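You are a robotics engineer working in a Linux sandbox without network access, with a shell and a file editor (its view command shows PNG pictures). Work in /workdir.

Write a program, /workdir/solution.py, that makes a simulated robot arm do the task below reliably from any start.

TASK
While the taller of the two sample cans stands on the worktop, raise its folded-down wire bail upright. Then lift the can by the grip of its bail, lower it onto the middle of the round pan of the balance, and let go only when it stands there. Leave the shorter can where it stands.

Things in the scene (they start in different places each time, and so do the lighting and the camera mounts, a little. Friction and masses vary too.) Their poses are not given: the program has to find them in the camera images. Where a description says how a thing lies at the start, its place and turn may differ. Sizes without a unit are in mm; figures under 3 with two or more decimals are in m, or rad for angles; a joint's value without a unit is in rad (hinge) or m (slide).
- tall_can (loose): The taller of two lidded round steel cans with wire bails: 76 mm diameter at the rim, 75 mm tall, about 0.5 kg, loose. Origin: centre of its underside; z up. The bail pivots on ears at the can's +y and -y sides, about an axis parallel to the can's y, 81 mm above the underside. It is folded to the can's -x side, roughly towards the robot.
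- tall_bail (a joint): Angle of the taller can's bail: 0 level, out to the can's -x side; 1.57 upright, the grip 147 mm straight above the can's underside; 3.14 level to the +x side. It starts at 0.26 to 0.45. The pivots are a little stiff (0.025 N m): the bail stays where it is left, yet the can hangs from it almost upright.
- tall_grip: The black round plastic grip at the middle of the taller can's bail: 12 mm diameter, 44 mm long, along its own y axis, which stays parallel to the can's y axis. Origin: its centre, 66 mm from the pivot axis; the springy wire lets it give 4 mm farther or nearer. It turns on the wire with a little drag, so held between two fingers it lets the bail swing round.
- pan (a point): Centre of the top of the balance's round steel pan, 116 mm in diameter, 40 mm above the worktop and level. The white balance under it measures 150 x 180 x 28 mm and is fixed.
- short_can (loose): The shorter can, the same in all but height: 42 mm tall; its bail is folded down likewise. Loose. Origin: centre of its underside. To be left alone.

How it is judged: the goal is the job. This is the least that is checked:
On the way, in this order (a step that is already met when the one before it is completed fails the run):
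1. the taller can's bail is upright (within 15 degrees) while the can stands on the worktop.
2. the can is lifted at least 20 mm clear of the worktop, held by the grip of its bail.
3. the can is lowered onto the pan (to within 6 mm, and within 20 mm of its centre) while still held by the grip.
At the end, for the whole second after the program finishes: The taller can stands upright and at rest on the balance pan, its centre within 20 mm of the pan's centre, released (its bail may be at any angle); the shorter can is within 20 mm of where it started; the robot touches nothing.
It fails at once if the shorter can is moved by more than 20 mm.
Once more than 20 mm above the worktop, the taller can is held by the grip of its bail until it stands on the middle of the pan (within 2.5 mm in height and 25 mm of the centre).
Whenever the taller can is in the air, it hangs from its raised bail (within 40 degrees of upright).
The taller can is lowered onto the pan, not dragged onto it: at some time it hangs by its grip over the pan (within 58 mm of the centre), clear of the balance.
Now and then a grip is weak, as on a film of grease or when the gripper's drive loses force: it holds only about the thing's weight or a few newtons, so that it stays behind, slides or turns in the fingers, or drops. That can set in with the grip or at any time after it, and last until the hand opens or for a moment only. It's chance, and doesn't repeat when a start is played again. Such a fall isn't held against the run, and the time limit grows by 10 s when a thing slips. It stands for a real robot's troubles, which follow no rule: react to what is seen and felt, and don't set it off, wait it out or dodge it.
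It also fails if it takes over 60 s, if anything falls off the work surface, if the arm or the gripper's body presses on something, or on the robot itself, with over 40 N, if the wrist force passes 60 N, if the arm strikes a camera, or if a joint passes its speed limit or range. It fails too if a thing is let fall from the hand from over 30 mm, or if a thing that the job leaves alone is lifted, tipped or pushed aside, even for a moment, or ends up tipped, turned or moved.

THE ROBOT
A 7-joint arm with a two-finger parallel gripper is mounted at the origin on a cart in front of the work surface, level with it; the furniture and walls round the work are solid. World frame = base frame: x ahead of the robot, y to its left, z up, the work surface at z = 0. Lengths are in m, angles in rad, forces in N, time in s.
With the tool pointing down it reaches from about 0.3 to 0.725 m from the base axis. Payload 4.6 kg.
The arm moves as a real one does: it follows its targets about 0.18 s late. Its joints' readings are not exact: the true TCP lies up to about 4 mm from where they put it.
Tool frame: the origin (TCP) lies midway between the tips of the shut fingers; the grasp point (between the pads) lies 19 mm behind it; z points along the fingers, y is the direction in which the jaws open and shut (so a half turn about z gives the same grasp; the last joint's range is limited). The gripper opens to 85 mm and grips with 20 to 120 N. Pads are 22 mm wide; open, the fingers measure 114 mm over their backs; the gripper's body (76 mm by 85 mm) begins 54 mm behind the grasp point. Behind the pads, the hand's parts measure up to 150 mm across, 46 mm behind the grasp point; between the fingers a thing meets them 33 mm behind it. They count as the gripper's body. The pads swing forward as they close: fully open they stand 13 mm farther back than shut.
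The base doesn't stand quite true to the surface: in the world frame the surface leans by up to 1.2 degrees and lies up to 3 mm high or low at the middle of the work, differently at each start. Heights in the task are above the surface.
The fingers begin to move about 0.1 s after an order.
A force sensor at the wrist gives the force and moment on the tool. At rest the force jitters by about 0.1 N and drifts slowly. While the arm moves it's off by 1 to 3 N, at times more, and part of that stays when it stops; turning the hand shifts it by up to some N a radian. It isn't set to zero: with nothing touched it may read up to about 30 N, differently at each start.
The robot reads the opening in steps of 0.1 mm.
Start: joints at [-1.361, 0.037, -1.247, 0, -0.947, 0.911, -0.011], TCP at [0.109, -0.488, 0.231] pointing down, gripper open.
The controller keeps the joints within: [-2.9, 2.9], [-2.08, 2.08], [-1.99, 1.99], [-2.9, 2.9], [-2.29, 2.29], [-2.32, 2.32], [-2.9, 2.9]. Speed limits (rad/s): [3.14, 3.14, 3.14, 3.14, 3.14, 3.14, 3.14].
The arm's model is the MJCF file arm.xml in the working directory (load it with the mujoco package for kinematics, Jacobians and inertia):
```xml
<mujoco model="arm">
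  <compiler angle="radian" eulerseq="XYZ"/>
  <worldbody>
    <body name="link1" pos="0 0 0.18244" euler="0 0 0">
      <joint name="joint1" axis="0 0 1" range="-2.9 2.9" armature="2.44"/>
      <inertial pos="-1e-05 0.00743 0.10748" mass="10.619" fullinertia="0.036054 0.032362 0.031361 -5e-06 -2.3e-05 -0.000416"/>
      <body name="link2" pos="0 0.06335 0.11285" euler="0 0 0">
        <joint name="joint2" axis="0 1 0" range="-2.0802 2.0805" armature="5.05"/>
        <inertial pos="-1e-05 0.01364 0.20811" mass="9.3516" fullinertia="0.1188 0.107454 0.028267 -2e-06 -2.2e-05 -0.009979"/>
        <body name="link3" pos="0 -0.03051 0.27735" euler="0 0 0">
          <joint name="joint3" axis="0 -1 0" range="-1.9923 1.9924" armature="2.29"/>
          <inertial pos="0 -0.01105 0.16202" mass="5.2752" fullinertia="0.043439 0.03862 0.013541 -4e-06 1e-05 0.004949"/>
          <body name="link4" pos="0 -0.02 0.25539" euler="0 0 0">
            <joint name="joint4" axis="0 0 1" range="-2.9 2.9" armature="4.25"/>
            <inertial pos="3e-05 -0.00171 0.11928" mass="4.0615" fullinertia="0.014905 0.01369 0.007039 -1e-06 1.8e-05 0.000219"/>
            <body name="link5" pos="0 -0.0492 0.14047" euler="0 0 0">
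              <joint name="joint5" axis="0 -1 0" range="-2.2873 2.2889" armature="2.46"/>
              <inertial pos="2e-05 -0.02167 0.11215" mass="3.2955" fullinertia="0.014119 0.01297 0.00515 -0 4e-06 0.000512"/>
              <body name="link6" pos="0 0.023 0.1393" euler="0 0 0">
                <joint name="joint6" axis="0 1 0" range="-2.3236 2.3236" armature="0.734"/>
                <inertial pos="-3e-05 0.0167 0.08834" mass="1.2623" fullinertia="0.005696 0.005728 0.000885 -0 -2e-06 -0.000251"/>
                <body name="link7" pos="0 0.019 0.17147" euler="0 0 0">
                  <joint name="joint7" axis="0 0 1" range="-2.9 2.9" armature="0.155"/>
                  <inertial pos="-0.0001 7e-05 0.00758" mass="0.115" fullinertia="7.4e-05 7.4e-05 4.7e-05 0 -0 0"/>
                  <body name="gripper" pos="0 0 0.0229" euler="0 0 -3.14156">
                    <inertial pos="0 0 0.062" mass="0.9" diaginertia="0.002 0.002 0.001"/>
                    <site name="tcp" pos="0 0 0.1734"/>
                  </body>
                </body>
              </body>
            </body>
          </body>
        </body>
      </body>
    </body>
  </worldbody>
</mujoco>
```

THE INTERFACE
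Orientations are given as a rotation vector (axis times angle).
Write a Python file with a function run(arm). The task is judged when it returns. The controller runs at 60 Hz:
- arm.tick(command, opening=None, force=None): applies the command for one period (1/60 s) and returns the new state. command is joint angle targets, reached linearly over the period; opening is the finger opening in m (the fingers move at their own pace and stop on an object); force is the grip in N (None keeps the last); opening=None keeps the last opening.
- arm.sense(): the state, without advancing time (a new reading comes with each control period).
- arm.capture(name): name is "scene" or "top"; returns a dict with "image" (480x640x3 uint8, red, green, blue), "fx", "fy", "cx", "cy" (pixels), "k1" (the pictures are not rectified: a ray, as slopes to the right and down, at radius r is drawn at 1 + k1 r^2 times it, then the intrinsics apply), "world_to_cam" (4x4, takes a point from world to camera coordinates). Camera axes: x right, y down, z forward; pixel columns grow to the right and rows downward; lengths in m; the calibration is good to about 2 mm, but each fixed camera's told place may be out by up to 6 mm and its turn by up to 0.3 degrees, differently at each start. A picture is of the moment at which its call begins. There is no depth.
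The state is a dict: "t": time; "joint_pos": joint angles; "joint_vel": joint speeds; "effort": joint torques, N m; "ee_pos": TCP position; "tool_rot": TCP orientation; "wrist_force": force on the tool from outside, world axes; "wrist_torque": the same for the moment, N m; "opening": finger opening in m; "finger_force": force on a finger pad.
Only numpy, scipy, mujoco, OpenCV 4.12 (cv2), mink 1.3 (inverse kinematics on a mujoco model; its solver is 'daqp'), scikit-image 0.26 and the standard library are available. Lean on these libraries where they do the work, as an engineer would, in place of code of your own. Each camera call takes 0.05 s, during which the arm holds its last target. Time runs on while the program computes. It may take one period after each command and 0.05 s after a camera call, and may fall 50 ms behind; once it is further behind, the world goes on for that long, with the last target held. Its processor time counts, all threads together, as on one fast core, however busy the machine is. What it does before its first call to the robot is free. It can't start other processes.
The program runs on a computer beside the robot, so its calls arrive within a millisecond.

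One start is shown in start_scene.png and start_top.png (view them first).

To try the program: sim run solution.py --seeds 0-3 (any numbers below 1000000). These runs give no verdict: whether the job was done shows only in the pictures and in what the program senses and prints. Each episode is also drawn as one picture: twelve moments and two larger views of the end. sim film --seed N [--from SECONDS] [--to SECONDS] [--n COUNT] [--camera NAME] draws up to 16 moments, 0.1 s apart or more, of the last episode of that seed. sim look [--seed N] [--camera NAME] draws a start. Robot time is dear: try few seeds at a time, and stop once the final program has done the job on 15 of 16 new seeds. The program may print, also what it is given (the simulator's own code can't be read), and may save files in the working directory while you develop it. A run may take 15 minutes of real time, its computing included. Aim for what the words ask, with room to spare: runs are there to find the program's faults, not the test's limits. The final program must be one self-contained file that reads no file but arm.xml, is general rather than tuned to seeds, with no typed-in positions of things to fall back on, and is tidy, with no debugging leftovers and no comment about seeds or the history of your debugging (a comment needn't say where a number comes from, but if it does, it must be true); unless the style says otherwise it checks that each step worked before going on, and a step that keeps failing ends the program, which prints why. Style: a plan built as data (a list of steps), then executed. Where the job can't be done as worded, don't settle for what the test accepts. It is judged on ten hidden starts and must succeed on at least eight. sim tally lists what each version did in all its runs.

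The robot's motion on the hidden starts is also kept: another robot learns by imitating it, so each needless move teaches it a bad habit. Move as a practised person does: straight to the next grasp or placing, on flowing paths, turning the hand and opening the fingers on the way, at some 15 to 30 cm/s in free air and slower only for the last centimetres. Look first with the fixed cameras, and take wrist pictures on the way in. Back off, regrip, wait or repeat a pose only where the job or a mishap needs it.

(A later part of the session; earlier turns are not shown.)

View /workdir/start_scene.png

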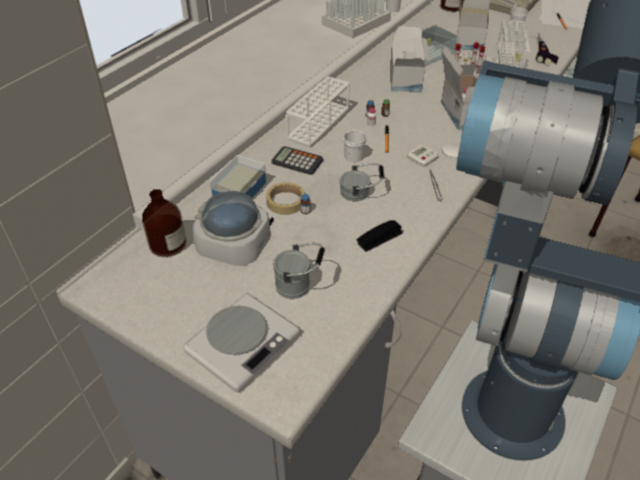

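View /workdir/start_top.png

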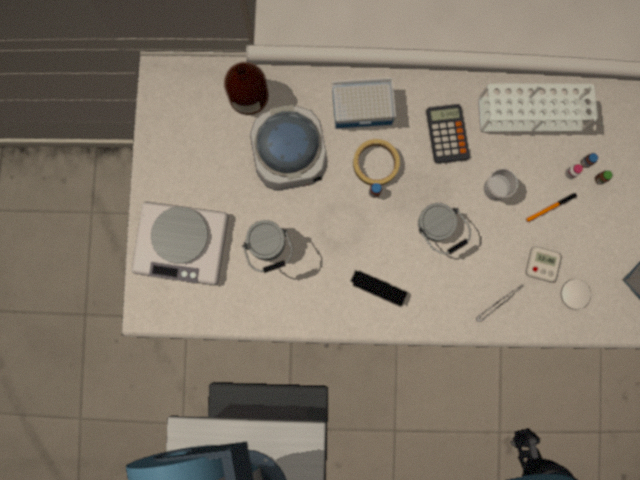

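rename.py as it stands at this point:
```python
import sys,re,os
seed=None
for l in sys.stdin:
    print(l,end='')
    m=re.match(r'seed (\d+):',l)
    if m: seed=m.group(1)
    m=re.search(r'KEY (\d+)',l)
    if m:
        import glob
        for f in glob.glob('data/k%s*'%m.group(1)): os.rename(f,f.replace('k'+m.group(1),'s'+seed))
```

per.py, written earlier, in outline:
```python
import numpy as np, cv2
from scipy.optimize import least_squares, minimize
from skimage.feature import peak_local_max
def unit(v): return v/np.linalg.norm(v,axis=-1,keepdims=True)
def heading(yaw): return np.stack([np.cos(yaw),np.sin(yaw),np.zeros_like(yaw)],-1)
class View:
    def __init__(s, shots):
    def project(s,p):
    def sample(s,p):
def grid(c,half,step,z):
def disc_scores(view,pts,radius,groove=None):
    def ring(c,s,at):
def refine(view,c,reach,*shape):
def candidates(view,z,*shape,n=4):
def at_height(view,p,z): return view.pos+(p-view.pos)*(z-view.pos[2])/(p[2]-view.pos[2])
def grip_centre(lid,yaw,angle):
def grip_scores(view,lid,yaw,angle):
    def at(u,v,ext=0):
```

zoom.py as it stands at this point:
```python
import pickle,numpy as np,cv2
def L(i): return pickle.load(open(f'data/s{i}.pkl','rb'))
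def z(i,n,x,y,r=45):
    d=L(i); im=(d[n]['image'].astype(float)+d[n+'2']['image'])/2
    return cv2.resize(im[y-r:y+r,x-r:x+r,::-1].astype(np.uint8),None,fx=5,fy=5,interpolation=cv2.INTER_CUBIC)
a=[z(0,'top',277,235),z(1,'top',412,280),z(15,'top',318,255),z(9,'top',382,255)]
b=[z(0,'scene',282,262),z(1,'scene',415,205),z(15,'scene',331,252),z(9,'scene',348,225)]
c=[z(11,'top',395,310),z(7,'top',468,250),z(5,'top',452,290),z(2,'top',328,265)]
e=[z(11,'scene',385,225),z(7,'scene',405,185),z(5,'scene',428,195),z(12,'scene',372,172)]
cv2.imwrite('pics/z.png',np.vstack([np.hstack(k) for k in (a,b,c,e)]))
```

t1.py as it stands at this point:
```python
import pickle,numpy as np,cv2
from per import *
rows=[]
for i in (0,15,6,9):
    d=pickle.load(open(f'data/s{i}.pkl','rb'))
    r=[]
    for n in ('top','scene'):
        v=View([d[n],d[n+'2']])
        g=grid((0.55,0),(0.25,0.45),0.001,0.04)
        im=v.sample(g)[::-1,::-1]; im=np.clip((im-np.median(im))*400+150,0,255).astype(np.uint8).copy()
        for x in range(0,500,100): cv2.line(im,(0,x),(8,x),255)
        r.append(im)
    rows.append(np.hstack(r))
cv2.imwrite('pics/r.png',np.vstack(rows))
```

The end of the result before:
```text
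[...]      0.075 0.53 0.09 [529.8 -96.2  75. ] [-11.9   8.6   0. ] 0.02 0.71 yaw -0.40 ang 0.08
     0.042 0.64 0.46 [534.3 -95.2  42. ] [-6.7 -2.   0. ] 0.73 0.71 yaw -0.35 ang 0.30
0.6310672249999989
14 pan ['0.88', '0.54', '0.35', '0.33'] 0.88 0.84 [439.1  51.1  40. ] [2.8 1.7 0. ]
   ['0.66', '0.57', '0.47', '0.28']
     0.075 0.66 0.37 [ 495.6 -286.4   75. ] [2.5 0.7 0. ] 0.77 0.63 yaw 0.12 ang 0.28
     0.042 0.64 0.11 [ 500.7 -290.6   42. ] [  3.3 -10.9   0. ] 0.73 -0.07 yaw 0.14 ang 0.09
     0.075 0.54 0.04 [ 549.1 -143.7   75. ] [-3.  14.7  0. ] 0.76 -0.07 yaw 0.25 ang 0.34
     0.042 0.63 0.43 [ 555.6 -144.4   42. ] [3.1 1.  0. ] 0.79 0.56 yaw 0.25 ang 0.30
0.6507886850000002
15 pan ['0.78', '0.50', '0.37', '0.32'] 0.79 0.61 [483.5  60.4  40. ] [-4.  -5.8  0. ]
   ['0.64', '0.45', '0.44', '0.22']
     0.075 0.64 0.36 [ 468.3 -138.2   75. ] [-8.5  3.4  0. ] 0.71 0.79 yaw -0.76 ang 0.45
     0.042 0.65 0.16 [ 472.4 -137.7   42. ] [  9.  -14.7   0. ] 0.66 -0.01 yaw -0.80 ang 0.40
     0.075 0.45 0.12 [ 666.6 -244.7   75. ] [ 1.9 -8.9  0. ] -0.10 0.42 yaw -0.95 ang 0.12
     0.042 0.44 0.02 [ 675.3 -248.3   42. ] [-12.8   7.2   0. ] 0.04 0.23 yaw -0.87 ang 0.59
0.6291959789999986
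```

```bash
cd /workdir; cat > exp_tail.py <<'E'
import mujoco, mink, pickle
DT=1/60
def smooth(u): u=np.clip(u,0,1); return u**3*(10-15*u+6*u*u)
class Robot:
    def __init__(s,arm):
        s.model=mujoco.MjModel.from_xml_path('arm.xml'); s.cfg=mink.Configuration(s.model)
        s.task=mink.FrameTask('tcp','site',1.,.5); s.post=mink.PostureTask(s.model,[0,.003,.006,.05,.003,.003,0])
        s.arm=arm; s.st=arm.sense(); s.cfg.update(s.st['joint_pos']); s.post.set_target(s.st['joint_pos'])
        T=s.cfg.get_transform_frame_to_world('tcp','site'); s.p=T.translation(); y=T.rotation().as_matrix()[:,1]; s.yaw=np.arctan2(y[1],y[0])
        s.log=[]; s.tag=''
    def go(s,p,yaw=None,opening=None,force=None):
        s.p=np.array(p); s.yaw=s.yaw if yaw is None else yaw
        y=heading(np.float64(s.yaw)); R=np.stack([np.cross(y,-UP),y,-UP],1)
        s.task.set_target(mink.SE3.from_rotation_and_translation(mink.SO3.from_matrix(R),s.p))
        for _ in range(2): s.cfg.integrate_inplace(mink.solve_ik(s.cfg,[s.task,s.post],1.,'daqp',damping=1e-3,limits=[]),1.)
        s.st=s.arm.tick(s.cfg.q.copy(),opening,force)
        s.log.append(dict(s.st,cmd=s.p.copy(),tag=s.tag,oc=opening))
    def path(s,f,T,**k):
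        n=int(T/DT)
        for i in range(1,n+1): s.go(f(smooth(i/n)),**k)
    def line(s,b,T,**k):
        a=s.p.copy(); s.path(lambda u:a+(b-a)*u,T,**k)
    def hold(s,T,**k):
        for i in range(int(T/DT)): s.go(s.p,**k)
def run(arm):
    R=Robot(arm); pics={}
    def shot(n): pics[n]=dict(top=arm.capture('top'),scene=arm.capture('scene'),st=arm.sense())
    shot('start'); top,sc=vs=[View([pics['start'][n]]) for n in ('top','scene')]
    c=candidates(sc,.04,.058); s,ps=refine(sc,c[0][1],.004,.058); s2,pt=refine(top,ps,.022,.058)
    best=[]
    for _,p in candidates(top,.075,.038,.0307)[:2]:
        s,a=refine(top,p,.003,.038,.0307); s2,b=refine(sc,a+ps-pt,.012,.038,.0307); best.append((s2,a,b))
    _,a,b=max(best,key=lambda x:x[0]); _,_,yaw,ang=find_bail(vs,(a,b),np.arange(-1.2,1.2,.04),np.arange(.1,.6,.03))
    lid=(a+b)/2; g=grip_centre(lid,yaw,ang); n=heading(yaw); print(lid,a-b,yaw,ang)
    p0=R.p.copy(); y0=R.yaw; y1=y0+(yaw-y0+np.pi/2)%np.pi-np.pi/2
    if abs(y1-(np.arctan2(g[1],g[0])-np.pi/2))>2.5: y1+=np.pi
    pol=lambda p:np.array([np.hypot(*p[:2]),np.arctan2(p[1],p[0]),p[2]])
    A,B=pol(p0),pol(g+.03*UP); N=180
    for i in range(1,N+1):
        u=smooth(i/N); r,az,z=A+(B-A)*u; R.go([r*np.cos(az),r*np.sin(az),z],y0+(y1-y0)*u,.045)
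        if i in (60,90,120): shot('w%d'%i)
    R.hold(.4); shot('pre')
    R.tag='down'; R.line(g-.012*UP,1.); R.hold(.5); shot('down')
    R.tag='close'
    for o in np.arange(.045,0,-.02*DT): R.go(R.p,opening=o,force=40)
    R.hold(.5,opening=0); shot('closed')
    R.tag='arc'; R.path(lambda u:grip_centre(lid,yaw,ang+u*(np.pi/2-ang))-.012*UP,2.); R.hold(.5); shot('up')
    R.tag='lift'; R.line(R.p+.11*UP,2.); R.hold(.5); shot('lift')
    pan=(ps+pt)/2
    R.tag='carry'; R.line(np.array([*pan[:2],R.p[2]]),2.); R.hold(.5); shot('over')
    R.tag='lower'; R.line(R.p-.055*UP,1.); f0=R.st['wrist_force'][2]
    for i in range(200):
        R.go(R.p-.01*DT*UP)
        if R.st['wrist_force'][2]>f0+9: break
    R.hold(.5); shot('placed'); R.tag='open'; R.hold(.6,opening=.045); R.line(R.p+.07*UP,1.); R.hold(.3); shot('end')
    key='%d'%(abs(pics['start']['top']['world_to_cam'][0,3])*1e7); print('KEY',key)
    pickle.dump(dict(log=R.log,pics=pics,lid=lid,a=a,b=b,yaw=yaw,ang=ang),open('/workdir/data/k%s_e1.pkl'%key,'wb'))
E
cat per.py exp_tail.py > exp1.py; time sim run exp1.py --seeds 0-2 | python rename.py; ls pics data
```

```text
seed 0: ran (23.36 s, 0.62 s of it while the program computed)
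  peaks (forces smoothed over 0.04 s; joint_speed as a share of its limit): {'wrist_N': 24.63, 'joint_speed': 0.26}
  printed:
    [ 0.52338937 -0.04277478  0.075     ] [1.12545030e-02 9.66139317e-04 1.38777878e-17] 0.08500000000000119 0.36
    KEY 1108083
seed 1: ran (23.59 s, 0.66 s of it while the program computed)
  peaks (forces smoothed over 0.04 s; joint_speed as a share of its limit): {'wrist_N': 27.91, 'joint_speed': 0.28}
  printed:
    [ 0.40830278 -0.32090535  0.075     ] [-5.59304725e-03 -6.69223823e-04  1.38777878e-17] 0.5750000000000016 0.45999999999999996
    KEY 1182043
seed 2: ran (22.9 s, 0.43 s of it while the program computed)
  peaks (forces smoothed over 0.04 s; joint_speed as a share of its limit): {'wrist_N': 29.27, 'joint_speed': 0.24}
  printed:
    [ 0.47429448 -0.41193207  0.075     ] [ 1.20241658e-02 -1.82112558e-02  1.38777878e-17] 0.09000000000000119 0.4149999999999999
    KEY 1071903
seed 0 drawn, picture: /workdir/pics/film_21_0.png
seed 1 drawn, picture: /workdir/pics/film_21_1.png
seed 2 drawn, picture: /workdir/pics/film_21_2.png
3 run
data:
s0.pkl
s0_e1.pkl
s1.pkl
s10.pkl
s11.pkl
s12.pkl
s13.pkl
s14.pkl
s15.pkl
s1_e1.pkl
s2.pkl
s2_e1.pkl
s3.pkl
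s4.pkl
s5.pkl
s6.pkl
s7.pkl
s8.pkl
s9.pkl

pics:
film_21_0.png
film_21_1.png
film_21_2.png
look_1.png
look_2.png
m_scene.png
m_top.png
r.png
z.png

real	1m43.407s
user	0m0.094s
sys	0m0.036s
```

View /workdir/pics/film_21_0.png

```bash
cd /workdir; python -c "import matplotlib; print(matplotlib.__version__)"; cat > plot.py <<'E'
import numpy as np,cv2
def plot(series,t,tags=None,w=1800,h=150):
    rows=[]
    for name,ys in series:
        im=np.full((h,w,3),255,np.uint8); ys=np.array(ys,float).reshape(len(t),-1); lo,hi=np.nanmin(ys),np.nanmax(ys)+1e-6
        X=(t-t[0])/(t[-1]-t[0])*(w-60)+55
        for s in np.arange(np.ceil(t[0]),t[-1]):
            x=int(np.interp(s,t,X)); cv2.line(im,(x,0),(x,h),(230,230,230)); cv2.putText(im,'%d'%s,(x,h-2),0,.35,(90,90,90))
        for v in np.linspace(lo,hi,5):
            y=int(h-12-(v-lo)/(hi-lo)*(h-24)); cv2.line(im,(50,y),(w,y),(235,235,235)); cv2.putText(im,'%.1f'%v,(0,y+4),0,.38,(0,0,0))
        if lo<0<hi: y=int(h-12-(0-lo)/(hi-lo)*(h-24)); cv2.line(im,(50,y),(w,y),(150,150,150))
        if tags:
            for i in range(1,len(t)):
                if tags[i]!=tags[i-1]: cv2.line(im,(int(X[i]),0),(int(X[i]),h),(0,200,255)); cv2.putText(im,tags[i],(int(X[i])+2,10),0,.38,(0,100,160))
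        for k in range(ys.shape[1]):
            cv2.polylines(im,[np.stack([X,h-12-(ys[:,k]-lo)/(hi-lo)*(h-24)],1).astype(np.int32)],False,[(0,0,220),(0,160,0),(220,0,0),(0,0,0)][k%4],1,cv2.LINE_AA)
        cv2.putText(im,name,(60,24),0,.5,(0,0,0)); cv2.line(im,(0,h-1),(w,h-1),(0,0,0)); rows.append(im)
    return np.vstack(rows)
E
cat > t4.py <<'E'
import pickle,sys
from per import *
from plot import plot
out=[];pi=[]
for i in range(3):
    d=pickle.load(open(f'data/s{i}_e1.pkl','rb')); L=d['log']; G=lambda k:np.array([l[k] for l in L])
    n=heading(np.float64(d['yaw'])); M=np.stack([n,np.cross(UP,n),UP])
    F=G('wrist_force'); k=[l['tag'] for l in L].index('close'); F=(F-F[k-10:k].mean(0))@M.T
    out.append(plot([('F',np.clip(F,-9,9))],G('t'),[l['tag'] for l in L],h=330)); out.append(plot([('open,ff',np.c_[G('opening')*1e3,G('finger_force')]),('err',np.clip((G('ee_pos')-G('cmd'))*1e3,-3,3))],G('t'),[l['tag'] for l in L],h=130))
    row=[]
    for nm in ('pre','down','closed','up','lift','placed'):
        p=d['pics'][nm]; v=View([p['scene']]); u=v.project(p['st']['ee_pos']); x,y=u.astype(int)
        im=cv2.resize(p['scene']['image'][max(y-60,0):y+60,x-40:x+40,::-1],(320,480),interpolation=cv2.INTER_CUBIC); cv2.circle(im,(int((u[0]-x+40.5)*4),int((u[1]-y+60.5)*4)),2,(0,0,255),-1); row.append(im)
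    pi.append(np.hstack(row))
cv2.imwrite('pics/p.png',np.vstack(out)); cv2.imwrite('pics/z.png',np.vstack(pi))
d=pickle.load(open(f'data/s0_e1.pkl','rb'))
cv2.imwrite('pics/r.png',np.vstack([np.hstack([d['pics'][k][c]['image'][...,::-1] for k in ('w60','w90','pre')]) for c in ('top','scene')]))
E
python t4.py
```

View /workdir/pics/p.png

View /workdir/pics/z.png

View /workdir/pics/r.png

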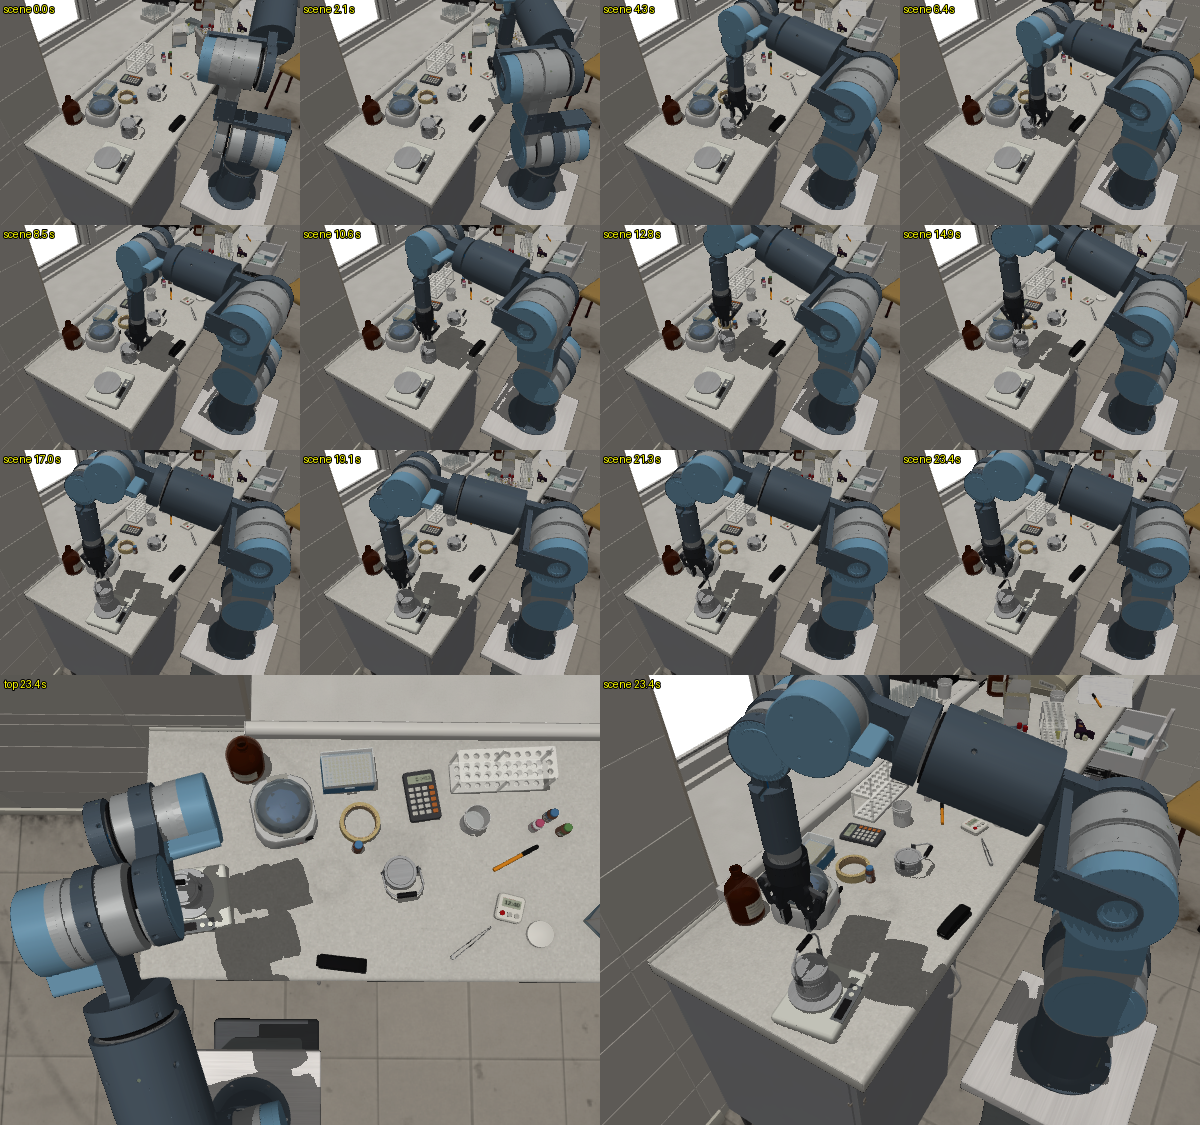

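```text
Traceback (most recent call last):
  File "<string>", line 1, in <module>
    import matplotlib; print(matplotlib.__version__)
    ^^^^^^^^^^^^^^^^^
ModuleNotFoundError: No module named 'matplotlib'
```

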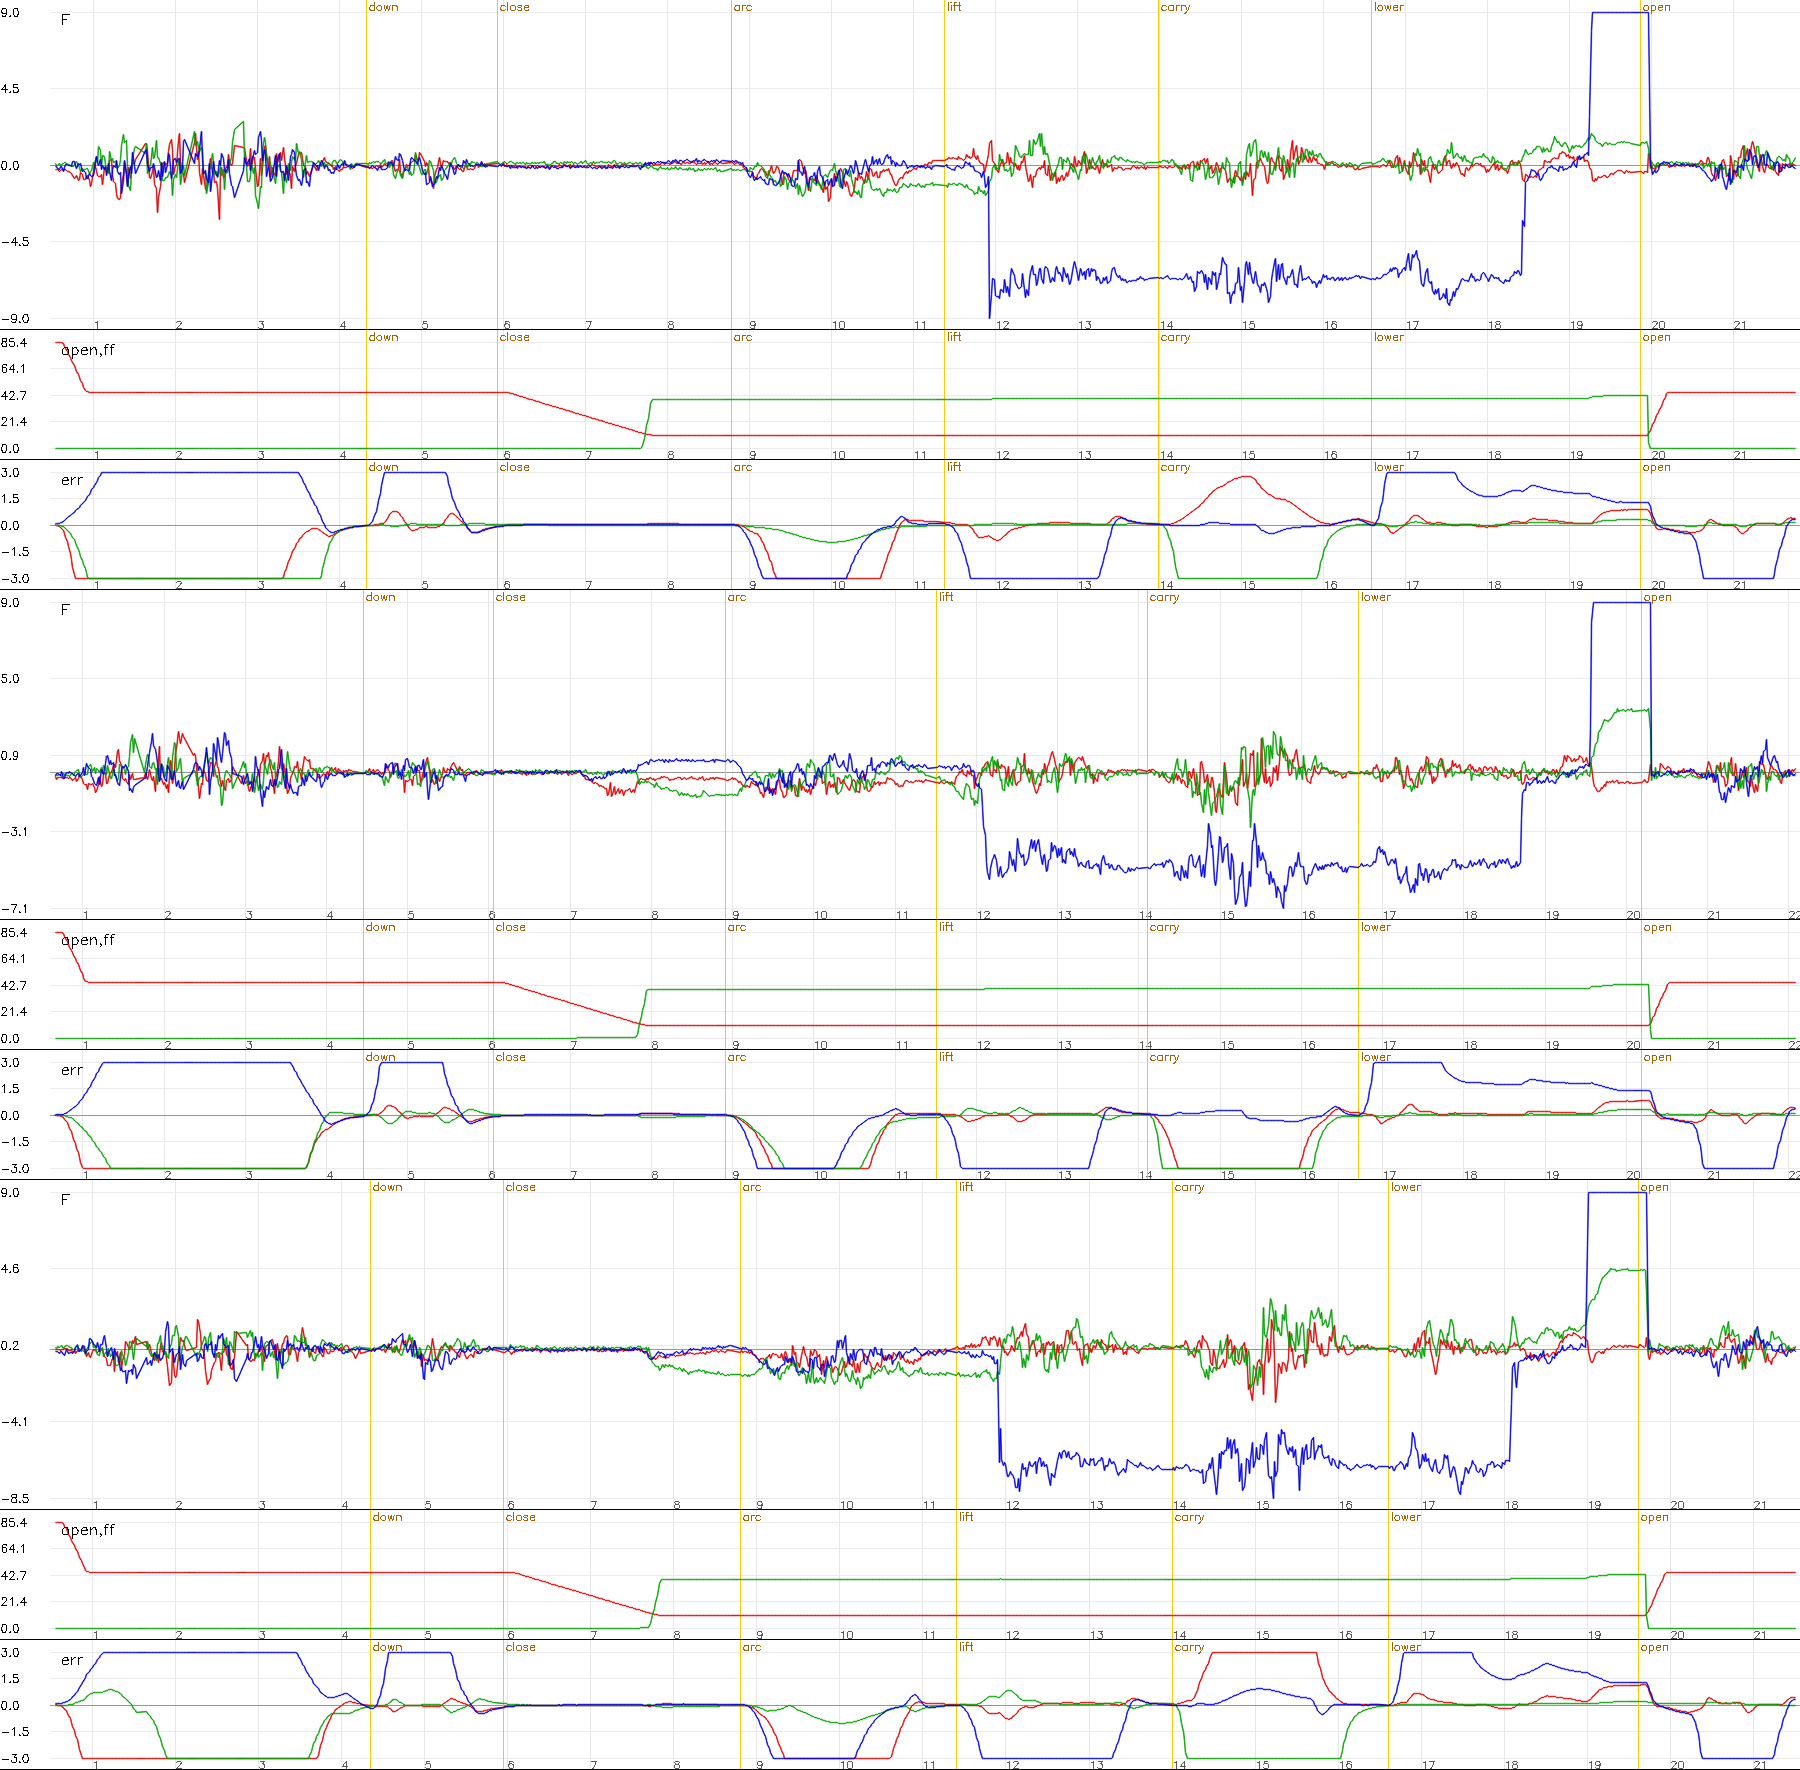

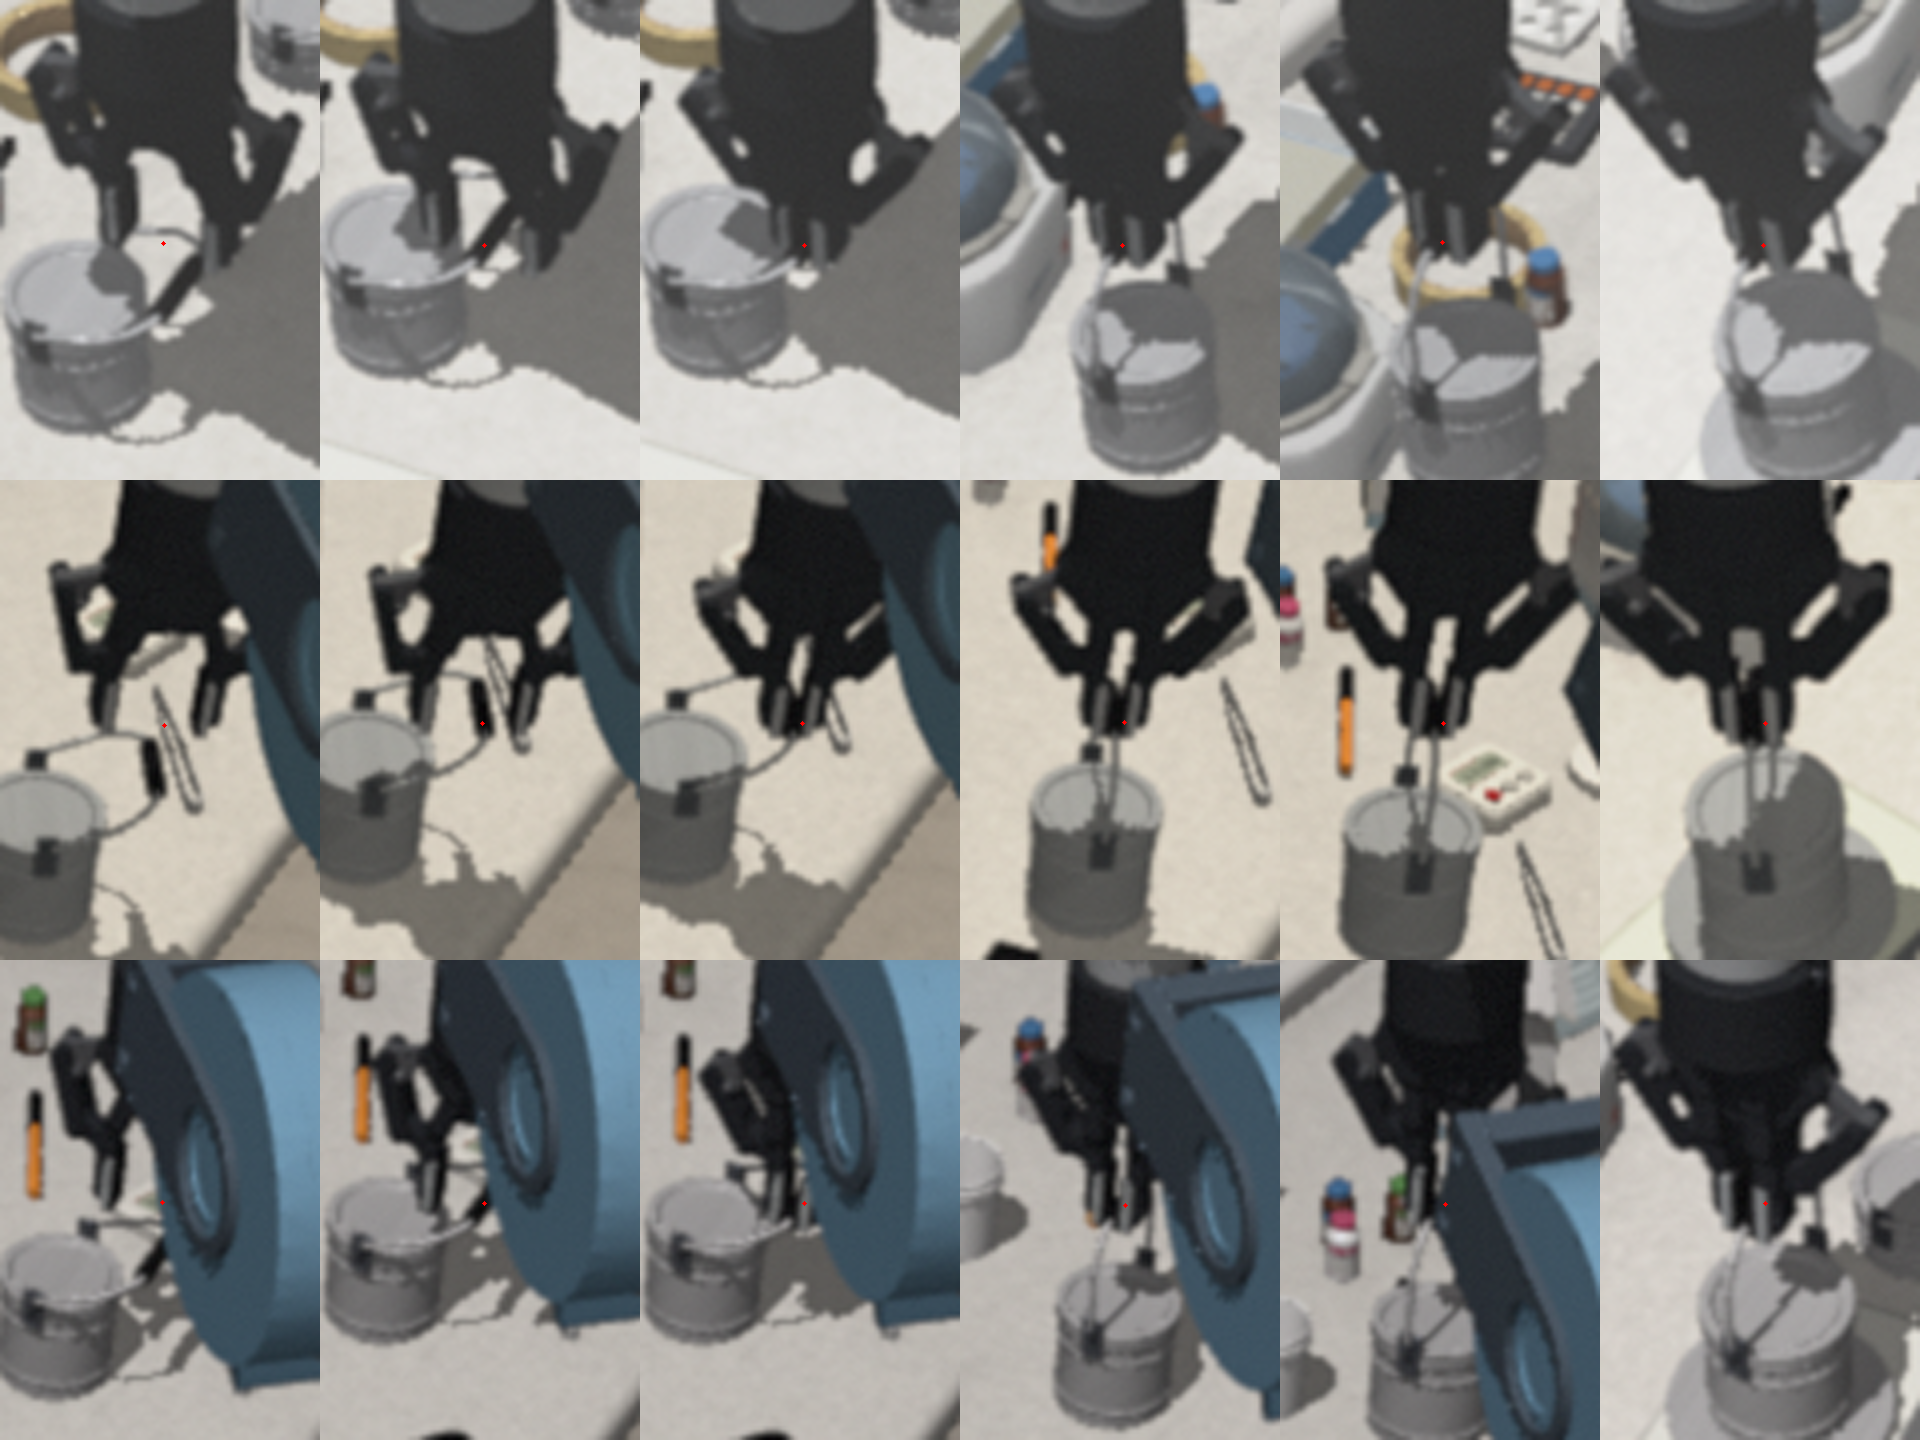

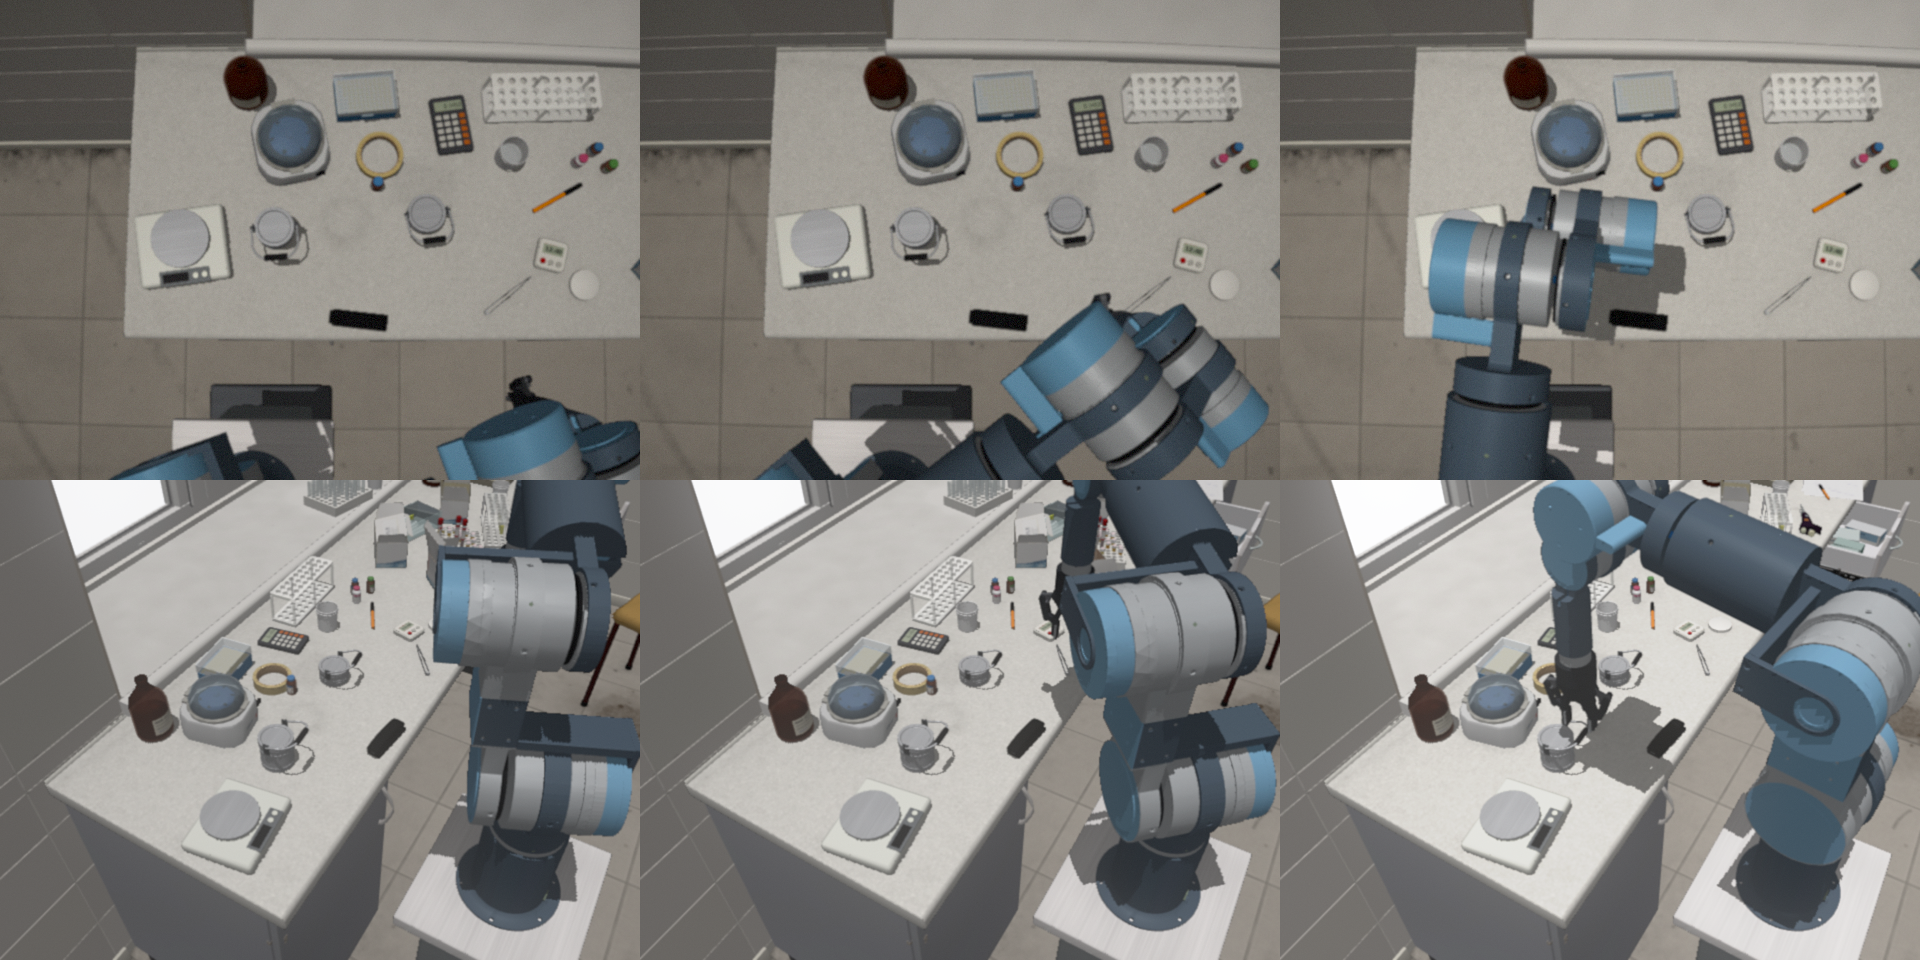

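```bash
cd /workdir; cat > t5.py <<'E'
import pickle,sys
from per import *
np.set_printoptions(precision=2,suppress=True,linewidth=200)
for i in range(3):
    d=pickle.load(open(f'data/s{i}_e1.pkl','rb')); L=d['log']; G=lambda k:np.array([l[k] for l in L])
    n=heading(np.float64(d['yaw'])); M=np.stack([n,np.cross(UP,n),UP])
    F=G('wrist_force'); tags=[l['tag'] for l in L]; k=tags.index('close'); F=(F-F[k-10:k].mean(0))@M.T
    T=G('wrist_torque');T=(T-T[k-10:k].mean(0))@M.T
    print('seed',i,'ff max before',G('finger_force')[:k].max(), 'q',L[k]['joint_pos'])
    for j in range(k+54,k+120,3): print('%.2f'%L[j]['t'],'%.1f %.1f'%(L[j]['oc']*1e3,L[j]['opening']*1e3),'%.2f'%L[j]['finger_force'],F[j],T[j]*100)
    a=tags.index('lift'); j=a+np.argmax(F[a:,2]<-3); print('liftoff',(L[j]['ee_pos'][2]-L[a]['ee_pos'][2])*1e3)
    b=tags.index('lower'); m=b+np.argmax(F[b:,2]>-2); m2=b+np.argmax(F[b:,2]>4); print('touch',(L[m]['ee_pos'][2]-L[j]['ee_pos'][2])*1e3,(L[m2]['ee_pos'][2]-L[m]['ee_pos'][2])*1e3, 'open',L[b]['opening'])
    print('T hang',T[b-20:b].mean(0),F[b-20:b].mean(0))
E
python t5.py
```

```text
seed 0 ff max before 0.0 q [-0.12  0.02 -1.52  0.   -1.13  0.47  1.37]
6.83 27.0 29.1 0.00 [-0.17  0.21 -0.08] [ 0.15 -0.61  0.31]
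6.88 26.0 28.2 0.00 [-0.09  0.15 -0.17] [ 0.33 -0.22 -0.02]
6.93 25.0 27.1 0.00 [-0.03  0.15 -0.09] [0.05 0.08 0.67]
6.98 24.0 26.2 0.00 [-0.07  0.15 -0.11] [-0.32 -0.56 -0.08]
7.03 23.0 25.2 0.00 [-0.01  0.01 -0.13] [-0.02 -0.07  0.48]
7.08 22.0 24.1 0.00 [ 0.06  0.11 -0.2 ] [ 0.07 -0.63  0.26]
7.13 21.0 23.2 0.00 [-0.11  0.13 -0.19] [ 0.32 -0.34  0.63]
7.18 20.0 22.1 0.00 [-0.14  0.21 -0.11] [ 0.08 -0.3   1.12]
7.23 19.0 21.2 0.00 [-0.02  0.15 -0.09] [-0.08 -0.58  0.37]
7.28 18.0 20.1 0.00 [ 0.02  0.18 -0.09] [ 0.71 -0.2   0.27]
7.33 17.0 19.2 0.00 [-0.08  0.18 -0.2 ] [-0.16 -0.04 -0.51]
7.38 16.0 18.1 0.00 [-0.    0.02 -0.12] [ 0.47 -0.18  0.53]
7.43 15.0 17.2 0.00 [-0.03  0.13 -0.09] [-0.23 -0.47  0.06]
7.48 14.0 16.1 0.00 [ 0.01  0.18 -0.14] [ 0.31 -0.3   0.29]
7.53 13.0 15.2 0.00 [-0.05  0.14 -0.14] [0.35 0.12 0.21]
7.58 12.0 14.2 0.00 [ 0.02  0.11 -0.1 ] [0.21 0.09 0.7 ]
7.63 11.0 13.1 0.00 [-0.03  0.09 -0.05] [ 0.36 -0.71  0.55]
7.68 10.0 12.2 0.00 [-0.09  0.1  -0.11] [ 0.34 -0.25 -0.63]
7.73 9.0 11.3 12.60 [ 0.03 -0.05  0.14] [-4.91 -1.61 -2.16]
7.78 8.0 10.8 29.56 [ 0.12 -0.13 -0.05] [-6.03 -2.04 -3.32]
7.83 7.0 10.4 38.92 [-0.01 -0.18  0.14] [-5.67 -2.69 -2.91]
7.88 6.0 10.4 38.93 [ 0.04 -0.32  0.21] [-6.58 -2.54 -2.67]
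liftoff 6.2862805619798845
touch 41.639037986438616 -8.15123464004458 open 0.010296
T hang [ 0.02 -0.    0.  ] [-0.12  0.02 -6.65]
seed 1 ff max before 0.0 q [-0.79  0.11 -1.43 -0.   -1.02  0.58  0.21]
6.96 27.0 29.1 0.00 [0.   0.15 0.05] [-0.24  0.1   0.43]
7.01 26.0 28.2 0.00 [-0.05 -0.02  0.07] [-0.01  0.34 -0.28]
7.06 25.0 27.1 0.00 [-0.    0.13  0.01] [ 0.35  0.68 -0.01]
7.11 24.0 26.2 0.00 [0.07 0.14 0.13] [ 0.21  0.2  -0.42]
7.16 23.0 25.2 0.07 [-0.1   0.09 -0.21] [-0.2   2.4  -0.42]
7.21 22.0 24.1 0.15 [-0.36 -0.01 -0.18] [ 0.11  5.52 -0.79]
7.26 21.0 23.2 0.21 [-0.46  0.   -0.32] [ 0.06  7.75 -0.49]
7.31 20.0 22.1 0.26 [-0.5   0.01 -0.21] [-1.83 10.13 -0.89]
7.36 19.0 21.2 0.29 [-0.72 -0.03 -0.21] [-1.33 10.84 -1.45]
7.41 18.0 20.1 0.32 [-0.74 -0.12 -0.21] [-1.44 12.52 -0.85]
7.46 17.0 19.2 0.59 [-1.2  -0.15  0.05] [-1.77 22.21 -1.21]
7.51 16.0 18.1 0.50 [-1.24  0.02  0.04] [ 0.14 19.8  -1.14]
7.56 15.0 17.2 0.50 [-1.14  0.02  0.06] [ 0.06 19.51 -0.78]
7.61 14.0 16.1 0.49 [-1.08  0.12  0.08] [ 0.05 18.84 -0.88]
7.66 13.0 15.2 0.48 [-1.2   0.14  0.22] [ 0.17 17.74 -1.11]
7.71 12.0 14.2 0.47 [-0.92  0.07  0.12] [-0.39 18.49 -0.39]
7.76 11.0 13.1 0.45 [-1.01 -0.04  0.05] [-0.12 17.21 -1.06]
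7.81 10.0 12.2 0.50 [-0.84  0.07  0.05] [ 0.14 16.18 -1.47]
7.86 9.0 11.3 11.90 [-0.36 -0.58  0.37] [-12.32   6.05  -4.84]
7.91 8.0 10.6 27.66 [-0.34 -0.49  0.54] [-7.95  7.15 -4.4 ]
7.96 7.0 10.2 38.93 [-0.37 -0.48  0.43] [-8.1   5.42 -4.38]
8.01 6.0 10.2 38.92 [-0.34 -0.59  0.65] [-12.67   5.69  -5.01]
liftoff 8.818605896410425
touch 37.57065990754504 -8.441214183173646 open 0.010179
T hang [ 0.04  0.02 -0.  ] [ 0.02  0.03 -4.93]
seed 2 ff max before 0.0 q [-0.8   0.33 -1.24 -0.   -0.75  0.82  0.68]
6.85 27.0 29.1 0.00 [-0.04 -0.01  0.02] [-0.43  0.02 -0.03]
6.90 26.0 28.2 0.00 [-0.06  0.09 -0.05] [-0.42  0.1  -0.47]
6.95 25.0 27.1 0.00 [-0.03  0.06 -0.14] [-0.63  0.25 -0.14]
7.00 24.0 26.2 0.00 [-0.02  0.13 -0.07] [-0.01  0.19 -0.38]
7.05 23.0 25.2 0.00 [-0.07 -0.03 -0.02] [-0.18 -0.21 -0.3 ]
7.10 22.0 24.1 0.00 [-0.13  0.09 -0.06] [ 0.19 -0.91 -0.18]
7.15 21.0 23.2 0.00 [-0.11  0.15  0.05] [ 0.55  0.42 -0.63]
7.20 20.0 22.1 0.00 [-0.04 -0.03 -0.  ] [ 0.06  0.81 -0.04]
7.25 19.0 21.2 0.00 [-0.13  0.08 -0.15] [-0.27  0.08 -0.39]
7.30 18.0 20.1 0.00 [-0.03  0.09 -0.01] [-0.16 -0.07  0.35]
7.35 17.0 19.2 0.00 [-0.07  0.11 -0.01] [ 0.63  0.13 -0.23]
7.40 16.0 18.1 0.00 [-0.13  0.04  0.06] [-0.46  0.39  0.28]
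7.45 15.0 17.2 0.00 [-0.09  0.08 -0.06] [ 0.03  0.31 -0.51]
7.50 14.0 16.1 0.00 [-0.09  0.05  0.04] [-0.01 -0.12 -0.18]
7.55 13.0 15.2 0.00 [-0.03  0.1  -0.01] [ 0.52 -0.21  0.05]
7.60 12.0 14.2 0.01 [-0.12  0.15  0.01] [ 0.08  0.26 -0.12]
7.65 11.0 13.1 0.07 [-0.24  0.02 -0.15] [-0.6   2.59 -0.46]
7.70 10.0 12.2 0.73 [-0.37  0.08 -0.46] [-2.36  6.49 -1.27]
7.75 9.0 11.3 11.28 [-0.45 -0.79 -0.61] [-16.44   6.49  -7.93]
7.80 8.0 10.6 25.81 [-0.45 -1.01 -0.18] [-20.83   5.15  -9.37]
7.85 7.0 10.1 39.06 [-0.42 -1.06 -0.19] [-21.01   3.19  -8.71]
7.90 6.0 10.1 38.93 [-0.54 -0.9  -0.47] [-19.39   4.89  -8.37]
liftoff 4.950808099099674
touch 46.36957817344614 -8.618545474753908 open 0.009944999999999999
T hang [ 0.09 -0.01  0.  ] [ 0.07  0.09 -6.71]
```

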